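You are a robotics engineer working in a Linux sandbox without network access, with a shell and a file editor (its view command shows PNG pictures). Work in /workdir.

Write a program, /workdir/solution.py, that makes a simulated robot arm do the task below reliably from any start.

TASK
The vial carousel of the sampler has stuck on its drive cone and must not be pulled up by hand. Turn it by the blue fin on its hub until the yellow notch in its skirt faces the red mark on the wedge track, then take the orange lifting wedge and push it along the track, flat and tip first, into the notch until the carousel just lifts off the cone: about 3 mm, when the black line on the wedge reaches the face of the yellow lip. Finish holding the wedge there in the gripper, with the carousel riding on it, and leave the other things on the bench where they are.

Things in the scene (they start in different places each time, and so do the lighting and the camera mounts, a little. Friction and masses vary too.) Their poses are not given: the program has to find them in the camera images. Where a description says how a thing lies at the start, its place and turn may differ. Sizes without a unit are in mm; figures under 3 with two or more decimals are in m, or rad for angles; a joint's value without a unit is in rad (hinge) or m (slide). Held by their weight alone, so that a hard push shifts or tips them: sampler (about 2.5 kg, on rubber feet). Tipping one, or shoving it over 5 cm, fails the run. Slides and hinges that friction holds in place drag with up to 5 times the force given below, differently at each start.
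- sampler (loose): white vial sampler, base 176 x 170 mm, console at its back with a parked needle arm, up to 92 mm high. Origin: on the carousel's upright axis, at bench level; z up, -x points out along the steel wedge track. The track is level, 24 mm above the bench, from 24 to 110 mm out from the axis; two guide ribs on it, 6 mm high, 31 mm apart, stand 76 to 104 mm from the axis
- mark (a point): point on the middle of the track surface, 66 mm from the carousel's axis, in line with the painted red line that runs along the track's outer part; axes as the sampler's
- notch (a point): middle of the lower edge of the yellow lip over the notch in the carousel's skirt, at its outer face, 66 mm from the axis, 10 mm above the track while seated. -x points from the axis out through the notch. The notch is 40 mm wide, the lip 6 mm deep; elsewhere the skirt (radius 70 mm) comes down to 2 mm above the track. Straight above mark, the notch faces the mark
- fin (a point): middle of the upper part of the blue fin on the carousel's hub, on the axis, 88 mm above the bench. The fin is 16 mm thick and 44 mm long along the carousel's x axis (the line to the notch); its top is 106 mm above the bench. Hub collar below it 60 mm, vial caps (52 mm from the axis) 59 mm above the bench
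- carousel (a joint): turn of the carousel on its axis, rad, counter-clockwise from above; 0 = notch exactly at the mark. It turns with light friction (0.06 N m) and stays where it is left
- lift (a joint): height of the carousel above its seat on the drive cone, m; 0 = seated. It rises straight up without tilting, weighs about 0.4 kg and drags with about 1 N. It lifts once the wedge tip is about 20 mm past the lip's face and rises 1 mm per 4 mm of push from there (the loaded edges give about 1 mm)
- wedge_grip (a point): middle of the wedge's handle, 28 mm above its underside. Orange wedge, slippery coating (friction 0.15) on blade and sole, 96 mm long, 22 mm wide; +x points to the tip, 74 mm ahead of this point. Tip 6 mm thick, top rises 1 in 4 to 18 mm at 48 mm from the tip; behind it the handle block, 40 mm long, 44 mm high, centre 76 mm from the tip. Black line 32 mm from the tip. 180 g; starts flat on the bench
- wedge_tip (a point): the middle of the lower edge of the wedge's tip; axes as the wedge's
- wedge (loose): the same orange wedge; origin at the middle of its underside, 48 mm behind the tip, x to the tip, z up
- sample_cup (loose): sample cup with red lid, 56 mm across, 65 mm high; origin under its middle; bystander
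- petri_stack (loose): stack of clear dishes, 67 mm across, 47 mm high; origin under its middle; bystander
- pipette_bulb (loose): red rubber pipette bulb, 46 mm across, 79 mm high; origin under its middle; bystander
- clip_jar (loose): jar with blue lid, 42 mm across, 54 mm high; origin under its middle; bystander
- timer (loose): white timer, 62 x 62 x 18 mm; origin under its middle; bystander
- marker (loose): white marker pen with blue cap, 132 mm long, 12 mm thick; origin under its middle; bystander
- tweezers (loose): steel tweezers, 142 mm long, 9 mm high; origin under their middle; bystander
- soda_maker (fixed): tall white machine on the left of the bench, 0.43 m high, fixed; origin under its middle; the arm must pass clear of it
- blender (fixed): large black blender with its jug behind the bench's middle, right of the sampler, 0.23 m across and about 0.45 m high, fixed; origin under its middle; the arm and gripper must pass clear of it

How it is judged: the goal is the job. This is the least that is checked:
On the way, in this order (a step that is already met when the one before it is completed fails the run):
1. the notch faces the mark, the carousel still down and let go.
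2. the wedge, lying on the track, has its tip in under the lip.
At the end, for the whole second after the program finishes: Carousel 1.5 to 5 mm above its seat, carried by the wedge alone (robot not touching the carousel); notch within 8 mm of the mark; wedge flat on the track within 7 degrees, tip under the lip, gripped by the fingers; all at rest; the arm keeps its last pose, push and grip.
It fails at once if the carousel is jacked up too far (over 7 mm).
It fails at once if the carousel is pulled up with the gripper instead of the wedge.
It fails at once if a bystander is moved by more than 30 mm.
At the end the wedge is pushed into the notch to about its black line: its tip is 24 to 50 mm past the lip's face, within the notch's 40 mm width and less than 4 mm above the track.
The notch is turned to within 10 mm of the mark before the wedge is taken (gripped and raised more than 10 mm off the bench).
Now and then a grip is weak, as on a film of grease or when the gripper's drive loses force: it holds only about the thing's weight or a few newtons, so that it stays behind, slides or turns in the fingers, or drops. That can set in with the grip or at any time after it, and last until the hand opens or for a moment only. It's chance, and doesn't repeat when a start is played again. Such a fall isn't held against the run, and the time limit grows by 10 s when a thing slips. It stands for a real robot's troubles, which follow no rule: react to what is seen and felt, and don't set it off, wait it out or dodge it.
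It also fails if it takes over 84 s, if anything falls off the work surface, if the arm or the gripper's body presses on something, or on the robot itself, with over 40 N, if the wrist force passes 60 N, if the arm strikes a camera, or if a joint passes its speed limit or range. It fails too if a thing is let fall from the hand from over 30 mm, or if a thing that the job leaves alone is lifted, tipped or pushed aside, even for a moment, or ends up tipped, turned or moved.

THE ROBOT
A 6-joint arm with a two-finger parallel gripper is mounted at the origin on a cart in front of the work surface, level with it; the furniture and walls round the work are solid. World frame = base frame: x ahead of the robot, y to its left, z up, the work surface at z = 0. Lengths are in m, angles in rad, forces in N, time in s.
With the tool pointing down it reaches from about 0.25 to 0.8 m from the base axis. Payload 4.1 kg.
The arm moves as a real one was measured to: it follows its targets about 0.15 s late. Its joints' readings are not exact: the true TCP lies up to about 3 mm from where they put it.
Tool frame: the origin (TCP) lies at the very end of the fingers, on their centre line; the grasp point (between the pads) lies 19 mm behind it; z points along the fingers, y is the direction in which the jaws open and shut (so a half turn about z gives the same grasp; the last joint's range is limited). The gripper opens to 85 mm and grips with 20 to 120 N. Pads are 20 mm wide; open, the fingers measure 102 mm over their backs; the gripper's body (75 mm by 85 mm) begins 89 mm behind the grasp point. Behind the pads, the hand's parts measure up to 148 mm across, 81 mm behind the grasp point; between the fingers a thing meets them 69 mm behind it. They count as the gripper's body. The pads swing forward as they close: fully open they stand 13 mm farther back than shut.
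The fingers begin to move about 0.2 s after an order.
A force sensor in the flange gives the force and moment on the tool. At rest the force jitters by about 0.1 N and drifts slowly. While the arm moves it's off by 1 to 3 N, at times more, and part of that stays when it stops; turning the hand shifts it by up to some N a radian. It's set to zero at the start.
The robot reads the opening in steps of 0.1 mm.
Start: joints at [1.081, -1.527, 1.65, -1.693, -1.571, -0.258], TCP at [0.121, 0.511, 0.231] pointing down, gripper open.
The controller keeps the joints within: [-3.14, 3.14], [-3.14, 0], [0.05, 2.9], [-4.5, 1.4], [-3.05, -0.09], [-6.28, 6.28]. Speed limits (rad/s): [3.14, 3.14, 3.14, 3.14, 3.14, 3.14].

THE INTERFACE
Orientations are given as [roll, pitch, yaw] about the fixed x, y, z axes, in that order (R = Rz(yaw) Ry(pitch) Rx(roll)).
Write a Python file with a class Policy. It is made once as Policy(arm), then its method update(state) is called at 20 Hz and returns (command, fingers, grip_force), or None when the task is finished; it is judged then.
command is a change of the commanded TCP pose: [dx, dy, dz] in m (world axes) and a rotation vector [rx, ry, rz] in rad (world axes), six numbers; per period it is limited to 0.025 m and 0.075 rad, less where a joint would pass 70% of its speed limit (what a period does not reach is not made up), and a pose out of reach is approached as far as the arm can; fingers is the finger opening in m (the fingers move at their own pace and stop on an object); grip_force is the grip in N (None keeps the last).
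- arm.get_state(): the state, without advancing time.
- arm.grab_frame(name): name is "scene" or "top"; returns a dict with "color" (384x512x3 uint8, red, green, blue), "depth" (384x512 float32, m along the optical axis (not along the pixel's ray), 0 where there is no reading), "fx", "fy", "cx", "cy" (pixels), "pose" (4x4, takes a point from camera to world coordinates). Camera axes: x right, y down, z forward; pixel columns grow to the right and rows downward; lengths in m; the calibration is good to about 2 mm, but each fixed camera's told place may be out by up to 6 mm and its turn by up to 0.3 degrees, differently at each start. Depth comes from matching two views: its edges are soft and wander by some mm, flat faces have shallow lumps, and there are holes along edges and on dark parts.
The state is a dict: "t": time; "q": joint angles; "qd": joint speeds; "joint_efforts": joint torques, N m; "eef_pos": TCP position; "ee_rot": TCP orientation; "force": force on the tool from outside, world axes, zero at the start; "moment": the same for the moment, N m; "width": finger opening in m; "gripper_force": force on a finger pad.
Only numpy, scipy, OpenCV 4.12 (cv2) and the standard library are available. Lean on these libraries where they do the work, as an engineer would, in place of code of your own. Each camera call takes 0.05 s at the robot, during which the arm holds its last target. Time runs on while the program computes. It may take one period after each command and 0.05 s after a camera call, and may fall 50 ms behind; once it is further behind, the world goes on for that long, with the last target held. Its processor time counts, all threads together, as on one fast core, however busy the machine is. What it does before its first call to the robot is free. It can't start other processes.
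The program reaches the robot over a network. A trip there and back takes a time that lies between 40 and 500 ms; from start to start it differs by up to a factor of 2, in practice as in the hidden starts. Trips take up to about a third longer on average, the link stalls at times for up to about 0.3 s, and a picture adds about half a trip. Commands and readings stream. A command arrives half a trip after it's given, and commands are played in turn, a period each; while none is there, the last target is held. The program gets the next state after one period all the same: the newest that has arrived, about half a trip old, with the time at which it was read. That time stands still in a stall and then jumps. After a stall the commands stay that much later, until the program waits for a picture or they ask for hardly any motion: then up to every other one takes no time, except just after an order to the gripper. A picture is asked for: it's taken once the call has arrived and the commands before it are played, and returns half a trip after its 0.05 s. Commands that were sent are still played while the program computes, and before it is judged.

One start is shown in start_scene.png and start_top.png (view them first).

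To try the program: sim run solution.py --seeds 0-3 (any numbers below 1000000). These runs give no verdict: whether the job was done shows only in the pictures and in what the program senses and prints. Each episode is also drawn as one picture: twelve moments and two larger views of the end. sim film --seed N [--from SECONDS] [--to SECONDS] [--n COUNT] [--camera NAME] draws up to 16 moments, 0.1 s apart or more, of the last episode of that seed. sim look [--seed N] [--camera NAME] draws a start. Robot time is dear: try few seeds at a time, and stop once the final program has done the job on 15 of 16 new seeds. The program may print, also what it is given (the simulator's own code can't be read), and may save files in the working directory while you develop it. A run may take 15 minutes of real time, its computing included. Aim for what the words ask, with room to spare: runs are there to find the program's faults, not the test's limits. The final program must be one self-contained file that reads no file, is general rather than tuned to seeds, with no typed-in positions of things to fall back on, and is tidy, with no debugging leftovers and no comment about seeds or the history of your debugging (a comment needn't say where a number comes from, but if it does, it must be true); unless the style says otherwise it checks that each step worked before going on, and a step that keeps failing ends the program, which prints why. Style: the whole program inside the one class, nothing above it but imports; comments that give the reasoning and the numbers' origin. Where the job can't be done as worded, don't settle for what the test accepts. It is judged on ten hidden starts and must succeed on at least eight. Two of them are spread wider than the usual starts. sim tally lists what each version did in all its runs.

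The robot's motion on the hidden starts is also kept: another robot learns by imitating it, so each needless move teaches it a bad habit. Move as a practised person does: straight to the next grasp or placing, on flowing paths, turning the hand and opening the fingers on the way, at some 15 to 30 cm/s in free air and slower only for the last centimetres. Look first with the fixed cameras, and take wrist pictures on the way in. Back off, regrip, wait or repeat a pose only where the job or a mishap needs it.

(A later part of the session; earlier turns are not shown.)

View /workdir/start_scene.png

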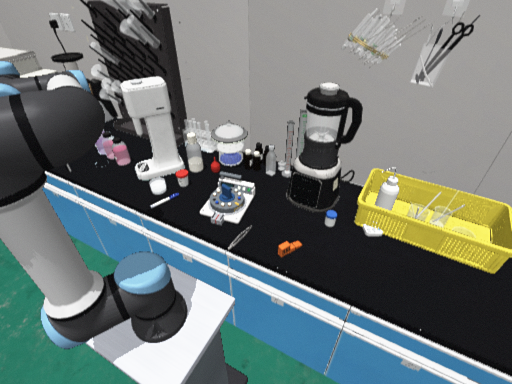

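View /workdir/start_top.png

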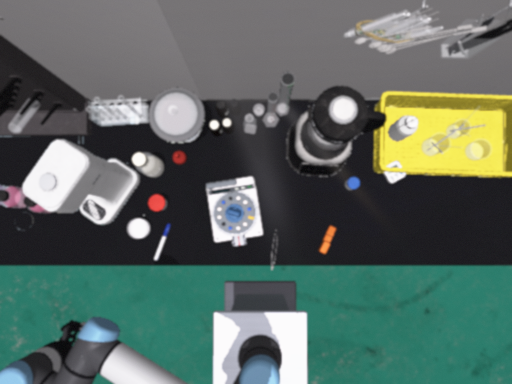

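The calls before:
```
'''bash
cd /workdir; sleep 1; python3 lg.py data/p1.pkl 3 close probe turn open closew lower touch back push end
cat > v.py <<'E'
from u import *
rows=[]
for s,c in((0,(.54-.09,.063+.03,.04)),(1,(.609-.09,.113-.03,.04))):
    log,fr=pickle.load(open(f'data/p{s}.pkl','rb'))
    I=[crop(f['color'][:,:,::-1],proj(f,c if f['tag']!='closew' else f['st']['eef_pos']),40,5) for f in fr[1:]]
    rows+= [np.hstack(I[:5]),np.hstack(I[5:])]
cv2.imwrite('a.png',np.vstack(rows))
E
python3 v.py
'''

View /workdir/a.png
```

```text
 3.83 close   [ 608.8  113.3   75.0] [  -0.1   -0.0    2.9] 60.2 F [  -1.0   -0.3   -0.5] M [  -0.7    1.1    1.7] w42.1 g0
 3.98 close   [ 608.8  113.3   75.0] [  -0.1   -0.0    0.4] 60.2 F [  -1.2   -0.4    0.4] M [  -0.3    0.2    0.1] w42.1 g0
 4.12 close   [ 608.8  113.3   75.0] [  -0.0    0.0    0.1] 60.2 F [  -1.3   -0.5    0.2] M [  -0.6    0.8    1.1] w38.4 g0
 4.28 close   [ 608.8  113.3   75.0] [  -0.2    0.2   -0.0] 60.2 F [ -10.8    4.2   10.2] M [ 141.8  303.5    5.0] w16.1 g5
 4.42 close   [ 608.8  113.3   75.0] [  -0.6    0.5    0.2] 60.2 F [  -9.7    2.2    8.4] M [  84.3  275.4    8.0] w14.9 g23
 4.57 close   [ 608.8  113.3   75.0] [  -0.5    0.5    0.2] 60.2 F [  -9.8    2.5    8.2] M [  84.0  274.8    9.4] w14.9 g23
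 4.72 close   [ 608.8  113.3   75.0] [  -0.5    0.5    0.2] 60.2 F [  -9.9    2.6    8.2] M [  83.5  275.5    9.0] w14.9 g23
 4.88 close   [ 608.8  113.3   75.0] [  -0.6    0.5    0.2] 60.2 F [  -9.8    2.5    8.3] M [  84.2  275.5    9.0] w14.9 g23
 5.03 probe   [ 608.5  113.4   75.0] [  -0.3    0.3    0.2] 60.2 F [  -9.9    2.4    8.2] M [  83.2  275.5   10.1] w14.9 g23
 5.17 probe   [ 608.0  113.7   75.0] [   0.2    0.0    0.2] 60.2 F [  -9.8    2.4    7.9] M [  82.4  271.6    9.8] w14.9 g23
 5.33 probe   [ 607.5  114.0   75.0] [   0.6   -0.1    0.2] 60.2 F [  -8.2    1.9    7.2] M [  70.5  215.6    9.5] w14.9 g23
 5.47 probe   [ 607.2  114.2   75.0] [   0.6   -0.2    0.2] 60.2 F [  -5.5    1.0    4.9] M [  37.0  122.1    8.2] w14.9 g23
 5.62 probe   [ 607.6  113.9   75.0] [  -0.1    0.2    0.2] 60.2 F [  -2.6   -0.0    3.1] M [   1.9   30.5    7.6] w14.9 g22
 5.78 probe   [ 608.2  113.6   75.0] [  -0.7    0.5    0.2] 60.2 F [  -2.1   -0.1    2.7] M [  -5.6    6.3    7.6] w14.9 g22
 5.92 probe   [ 608.7  113.3   75.0] [  -1.0    0.6    0.2] 60.2 F [  -4.0    0.3    4.0] M [  14.7   73.2    8.1] w14.9 g23
 6.08 probe   [ 609.2  113.0   75.0] [  -1.3    0.8    0.2] 60.2 F [  -6.8    1.1    6.5] M [  47.9  167.1    9.4] w14.9 g23
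 6.22 probe   [ 609.7  112.7   75.0] [  -1.5    1.0    0.2] 60.2 F [  -9.6    2.5    8.3] M [  83.1  267.6    8.6] w14.9 g23
 6.37 probe   [ 610.3  112.4   75.0] [  -1.8    1.2    0.2] 60.2 F [ -12.7    3.1   10.0] M [ 116.0  358.7    9.0] w14.9 g23
 6.53 probe   [ 610.3  112.4   75.0] [  -1.5    1.1    0.2] 60.2 F [ -15.1    4.1   12.2] M [ 154.7  457.5    9.8] w14.9 g23
 6.67 probe   [ 609.7  112.7   75.0] [  -0.7    0.7    0.2] 60.2 F [ -17.5    5.2   13.9] M [ 186.4  538.2   10.5] w14.9 g23
 6.83 probe   [ 609.2  113.0   75.0] [  -0.2    0.5    0.2] 60.2 F [ -17.2    5.3   13.8] M [ 180.3  524.2    9.6] w14.9 g23
 6.97 probe   [ 608.8  113.3   75.0] [  -0.1    0.4    0.2] 60.2 F [ -15.0    4.5   11.8] M [ 156.9  445.8    9.2] w14.9 g23
 7.12 turn    [ 608.8  113.3   75.0] [  -0.3    0.4    0.2] 60.2 F [ -11.9    3.4   10.1] M [ 120.4  353.9    8.9] w14.9 g23
 7.28 turn    [ 608.8  113.3   75.0] [  -0.4    0.5    0.3] 60.2 F [ -10.2    2.5    9.2] M [  95.9  297.1    8.1] w13.4 g55
 7.42 turn    [ 608.8  113.3   75.0] [  -0.4    0.5    0.3] 60.1 F [ -10.2    2.2    9.6] M [  89.1  279.1   12.5] w13.4 g56
 7.58 turn    [ 608.8  113.3   75.0] [  -0.5    0.5    0.3] 58.9 F [ -10.2    2.1    9.9] M [  84.9  282.2   28.4] w13.4 g56
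 7.72 turn    [ 608.8  113.3   75.0] [  -0.5    0.5    0.3] 55.1 F [ -10.2    1.9   10.2] M [  82.7  291.9   28.1] w13.4 g56
 7.88 turn    [ 608.8  113.3   75.0] [  -0.5    0.5    0.3] 49.1 F [ -11.3    2.1    9.9] M [  79.9  305.8   28.7] w13.4 g56
 8.02 turn    [ 608.8  113.3   75.0] [  -0.5    0.5    0.3] 42.7 F [ -12.5    2.4   11.1] M [  80.2  319.7   28.0] w13.4 g56
 8.18 turn    [ 608.8  113.3   75.0] [  -0.6    0.5    0.3] 35.5 F [ -13.3    2.1   11.1] M [  81.1  333.6   28.5] w13.4 g56
 8.32 turn    [ 608.8  113.3   75.0] [  -0.6    0.5    0.3] 28.7 F [ -14.4    2.6   11.0] M [  83.5  346.4   28.5] w13.4 g56
 8.47 turn    [ 608.8  113.3   75.0] [  -0.6    0.6    0.3] 22.9 F [ -14.6    2.5   10.8] M [  86.8  353.5   27.5] w13.4 g56
 8.62 turn    [ 608.8  113.3   75.0] [  -0.7    0.6    0.3] 19.5 F [ -15.0    2.8   11.3] M [  88.4  357.7   26.3] w13.4 g56
 8.78 turn    [ 608.8  113.3   75.0] [  -0.7    0.6    0.3] 18.4 F [ -15.4    2.7   10.9] M [  89.8  358.9   25.7] w13.4 g56
 8.93 turn    [ 608.8  113.3   75.0] [  -0.7    0.6    0.3] 18.2 F [ -15.7    2.8   11.3] M [  89.6  357.3   25.5] w13.4 g56
 9.07 open    [ 608.8  113.3   75.0] [  -0.7    0.6    0.3] 18.1 F [ -15.6    2.6   11.3] M [  89.8  357.7   26.3] w13.4 g56
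 9.44 open    [ 608.8  113.3   75.0] [  -0.7    0.6    0.3] 18.1 F [ -15.6    2.8   11.2] M [  88.7  358.5   26.0] w13.4 g56
 9.59 open    [ 608.8  113.3   75.0] [  -0.7    0.6    0.3] 18.1 F [ -15.4    2.7   11.3] M [  89.2  357.6   25.9] w13.4 g56
 9.74 open    [ 608.8  113.3   75.0] [  -0.0    0.1    0.0] 18.1 F [  -4.2   -0.3    0.8] M [  -0.7    1.8    0.1] w33.1 g0
 9.89 open    [ 608.8  113.3   75.0] [   0.0   -0.0    0.0] 18.1 F [  -4.1   -0.4    0.3] M [  -0.7    1.7   -0.7] w46.0 g0
10.04 open    [ 608.8  113.3   75.0] [  -0.0   -0.0    0.0] 18.1 F [  -4.3   -0.5    0.2] M [  -1.7    2.6    0.1] w46.0 g0
13.34 closew  [ 373.9 -238.3   14.0] [  -0.1    0.0    5.2] 11.6 F [  -4.3   -0.3    0.0] M [  -1.1    2.5   -1.9] w46.0 g0
13.70 closew  [ 373.9 -238.3   14.0] [  -0.0    0.0    0.1] 11.6 F [  -4.7   -0.1    0.2] M [  -1.1    3.9   -1.0] w46.0 g0
13.86 closew  [ 373.9 -238.3   14.0] [   0.0   -0.0    0.0] 11.6 F [  -4.6    0.1    0.2] M [  -0.7    2.8   -1.4] w46.0 g0
14.01 closew  [ 373.9 -238.3   14.0] [  -0.0    0.0    0.0] 11.6 F [  -5.0    0.6    0.1] M [  11.2   11.3   -0.3] w26.3 g0
14.16 closew  [ 373.9 -238.3   14.0] [   0.3   -0.3    0.4] 11.6 F [  -4.9    0.5    6.6] M [  10.2    9.6   -1.8] w19.0 g59
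14.31 closew  [ 373.9 -238.3   14.0] [   0.3   -0.3    0.4] 11.6 F [  -4.7    0.5    6.7] M [   9.5    9.6    0.0] w19.0 g59
14.46 closew  [ 373.9 -238.3   14.0] [   0.3   -0.3    0.4] 11.6 F [  -4.9    0.4    6.2] M [  10.7    8.3   -0.9] w19.0 g59
18.12 lower   [ 464.2   66.3   48.4] [  -0.0    0.0    1.6] 18.0 F [  -4.1   -0.5    0.4] M [  -1.1    1.6   -0.9] w0.0 g0
18.26 lower   [ 464.2   66.3   44.0] [   0.0   -0.0    5.9] 18.0 F [  -4.0   -0.5    0.4] M [  -0.8    2.2   -1.2] w0.0 g0
18.42 lower   [ 464.2   66.3   41.1] [   0.1   -0.0    6.8] 18.0 F [  -4.6   -0.6    0.6] M [  -1.1    0.8   -0.0] w0.0 g0
18.57 lower   [ 464.2   66.3   41.0] [  -0.0    0.0    3.1] 18.0 F [  -4.7   -0.7    0.6] M [  -0.8    2.2   -0.8] w0.0 g0
18.72 lower   [ 464.2   66.3   41.0] [  -0.0   -0.0    0.6] 18.0 F [  -4.0   -0.6    0.3] M [  -0.2    1.4   -0.7] w0.0 g0
18.87 touch   [ 464.2   66.3   40.6] [  -0.0   -0.0    0.5] 18.0 F [  -3.9   -0.8    0.4] M [  -0.6    2.4   -0.7] w0.0 g0
19.02 touch   [ 464.2   66.3   40.1] [   0.0   -0.0    0.8] 18.0 F [  -4.1   -0.8    0.2] M [  -1.2    2.3   -1.1] w0.0 g0
19.16 touch   [ 464.2   66.3   39.7] [   0.0    0.0    0.9] 18.0 F [  -4.3   -0.9    0.3] M [  -0.9    2.8   -1.3] w0.0 g0
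19.32 touch   [ 464.2   66.3   39.2] [  -0.0    0.0    0.9] 18.0 F [  -3.8   -0.7    0.4] M [  -0.8    2.7   -0.5] w0.0 g0
19.46 touch   [ 464.2   66.3   38.8] [  -0.0   -0.0    0.9] 18.0 F [  -3.8   -0.8    0.4] M [  -0.7    1.4   -0.7] w0.0 g0
19.61 touch   [ 464.2   66.3   38.3] [  -0.0    0.0    0.9] 18.0 F [  -4.2   -0.8    0.4] M [   0.0    2.6   -1.4] w0.0 g0
19.76 touch   [ 464.2   66.3   37.9] [  -0.0   -0.0    0.9] 18.0 F [  -4.3   -0.7    0.3] M [  -1.1    2.5   -0.9] w0.0 g0
19.92 touch   [ 464.2   66.3   37.4] [  -0.0   -0.0    0.9] 18.0 F [  -4.3   -0.8    0.5] M [  -1.2    1.4   -0.3] w0.0 g0
20.06 touch   [ 464.2   66.3   37.0] [   0.0   -0.0    1.0] 18.0 F [  -4.7   -0.5    0.5] M [  -0.5    2.1   -0.2] w0.0 g0
20.22 touch   [ 464.2   66.3   36.5] [  -0.0   -0.0    0.9] 18.0 F [  -4.5   -0.4    0.4] M [  -0.8    2.6   -0.7] w0.0 g0
20.36 touch   [ 464.2   66.3   36.1] [   0.0   -0.0    1.0] 18.0 F [  -4.8   -0.4    0.1] M [  -1.2    3.2   -0.4] w0.0 g0
20.52 touch   [ 464.2   66.3   35.6] [  -0.0   -0.0    0.9] 18.0 F [  -4.4   -0.5    0.2] M [  -0.9    1.7   -0.8] w0.0 g0
20.67 touch   [ 464.2   66.3   35.2] [  -0.0    0.0    0.9] 18.0 F [  -4.1   -0.7    0.2] M [  -1.1    1.2   -1.5] w0.0 g0
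20.82 touch   [ 464.2   66.3   34.7] [  -0.0   -0.0    0.9] 18.0 F [  -4.3   -1.0    0.5] M [  -0.5    1.7   -0.9] w0.0 g0
20.97 touch   [ 464.2   66.3   34.3] [   0.0   -0.0    0.9] 18.0 F [  -4.1   -0.7    0.5] M [  -1.0    1.4   -1.2] w0.0 g0
21.12 touch   [ 464.2   66.3   33.8] [  -0.0   -0.0    0.9] 18.0 F [  -4.2   -0.9    0.3] M [  -0.9    2.8   -1.8] w0.0 g0
21.26 touch   [ 464.2   66.3   33.4] [  -0.0   -0.0    1.0] 18.0 F [  -4.1   -0.6    0.3] M [  -0.7    2.3   -0.8] w0.0 g0
21.42 touch   [ 464.2   66.3   32.9] [  -0.0   -0.0    0.9] 18.0 F [  -4.1   -0.5    0.7] M [  -0.8    1.7   -0.4] w0.0 g0
21.57 back    [ 464.2   66.3   33.6] [   0.0   -0.0   -0.2] 18.0 F [  -4.4   -0.8    0.6] M [  -1.1    2.0    0.1] w0.0 g0
21.72 back    [ 464.2   66.3   33.7] [  -0.0    0.0   -0.6] 18.0 F [  -4.3   -0.6    0.4] M [  -1.1    2.6   -1.5] w0.0 g0
21.87 back    [ 464.2   66.3   33.7] [  -0.0    0.0   -0.2] 18.0 F [  -4.4   -0.8    0.8] M [  -0.3    1.5   -0.1] w0.0 g0
22.02 back    [ 464.2   66.3   33.7] [  -0.0   -0.0   -0.0] 18.0 F [  -4.4   -0.4    0.2] M [  -0.7    2.3   -0.9] w0.0 g0
22.60 push    [ 465.0   66.5   33.7] [  -0.8   -0.2   -0.0] 18.0 F [  -4.4   -0.3    0.5] M [  -0.4    2.3   -0.6] w0.0 g0
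22.75 push    [ 467.0   67.2   33.7] [  -2.8   -0.9    0.0] 18.0 F [  -4.3   -0.6    0.4] M [  -2.0    3.3   -2.1] w0.0 g0
22.90 push    [ 469.2   67.9   33.7] [  -4.0   -1.3   -0.0] 18.0 F [  -4.1   -0.4    0.6] M [  -0.6    2.7   -0.7] w0.0 g0
23.05 push    [ 471.3   68.6   33.7] [  -4.3   -1.4    0.0] 18.0 F [  -4.8   -0.0    0.0] M [  -0.5    2.5    0.2] w0.0 g0
23.20 push    [ 473.4   69.3   33.7] [  -4.3   -1.4    0.0] 18.0 F [  -4.3   -0.2    0.2] M [  -1.1    2.9   -0.3] w0.0 g0
23.35 push    [ 475.6   70.0   33.7] [  -4.3   -1.4   -0.0] 18.0 F [  -4.9   -0.7    0.3] M [  -0.9    2.3   -0.8] w0.0 g0
23.50 push    [ 477.7   70.7   33.7] [  -4.3   -1.4   -0.0] 18.0 F [  -4.9   -0.5    0.0] M [  -0.8    2.7   -1.5] w0.0 g0
23.65 push    [ 479.9   71.4   33.7] [  -4.3   -1.4   -0.0] 18.0 F [  -5.1   -0.6    0.1] M [  -0.8    2.9   -0.6] w0.0 g0
23.80 push    [ 482.0   72.1   33.7] [  -4.3   -1.4   -0.0] 18.0 F [  -4.5   -0.8    0.0] M [  -1.9    3.0   -1.0] w0.0 g0
23.95 push    [ 484.1   72.8   33.7] [  -4.3   -1.4   -0.0] 18.0 F [  -4.5    0.0   -0.0] M [  -0.2    2.4   -0.7] w0.0 g0
24.10 push    [ 486.3   73.5   33.7] [  -4.3   -1.4    0.0] 18.0 F [  -5.2   -1.0    0.1] M [  -1.2    3.9   -1.3] w0.0 g0
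24.25 push    [ 488.4   74.2   33.7] [  -4.3   -1.4   -0.0] 18.0 F [  -4.6   -0.6    0.5] M [  -0.9    2.3   -1.0] w0.0 g0
24.40 push    [ 490.6   74.9   33.7] [  -4.3   -1.4   -0.0] 18.0 F [  -4.6   -0.5   -0.3] M [  -0.5    3.4   -0.6] w0.0 g0
24.55 push    [ 492.7   75.6   33.7] [  -4.3   -1.4   -0.0] 18.0 F [  -4.4   -0.5   -0.3] M [  -1.4    2.5   -0.6] w0.0 g0
24.70 push    [ 494.8   76.3   33.7] [  -4.3   -1.4    0.0] 18.0 F [  -4.6   -0.1    0.2] M [  -1.1    2.2   -0.0] w0.0 g0
24.85 push    [ 497.0   77.0   33.7] [  -4.3   -1.4   -0.0] 18.0 F [  -4.3   -0.9    0.3] M [  -0.7    2.0   -1.4] w0.0 g0
25.00 push    [ 499.1   77.6   33.7] [  -4.4   -1.4    0.0] 18.0 F [  -4.3   -0.8    0.0] M [  -1.2    2.3   -1.1] w0.0 g0
25.14 push    [ 501.3   78.3   33.7] [  -4.5   -1.5    0.0] 18.0 F [  -4.2   -0.5    0.4] M [  -1.7    1.8   -0.7] w0.0 g0
25.30 push    [ 503.4   79.0   33.7] [  -4.4   -1.4   -0.0] 18.0 F [  -4.5   -0.4    0.2] M [  -0.5    1.9   -1.8] w0.0 g0
25.45 push    [ 505.4   79.7   33.7] [  -4.3   -1.4    0.0] 18.0 F [  -4.6   -0.8    0.0] M [  -0.4    2.6   -1.2] w0.0 g0
25.59 push    [ 506.0   79.9   33.7] [  -2.9   -0.9    0.0] 18.0 F [  -4.8   -0.4    0.0] M [  -1.8    2.3   -0.7] w0.0 g0
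25.75 end     [ 506.0   79.9   33.7] [  -0.9   -0.3    0.0] 18.0 F [  -4.3   -0.4   -0.1] M [   0.1    1.1   -1.3] w0.0 g0
25.89 end     [ 506.0   79.9   33.7] [  -0.2   -0.1   -0.0] 18.0 F [  -4.5   -0.3   -0.0] M [  -0.3    1.9   -0.2] w0.0 g0
26.05 end     [ 506.0   79.9   33.7] [  -0.0   -0.0   -0.0] 18.0 F [  -4.2   -0.5    0.1] M [  -0.9    2.1   -0.1] w0.0 g0
26.20 end     [ 506.0   79.9   33.7] [  -0.0    0.0   -0.0] 18.0 F [  -4.6   -0.4   -0.0] M [  -0.7    3.4   -0.3] w0.0 g0
26.35 end     [ 506.0   79.9   33.7] [  -0.0    0.0    0.0] 18.0 F [  -4.4   -0.6    0.1] M [  -1.5    3.2   -1.1] w0.0 g0
```

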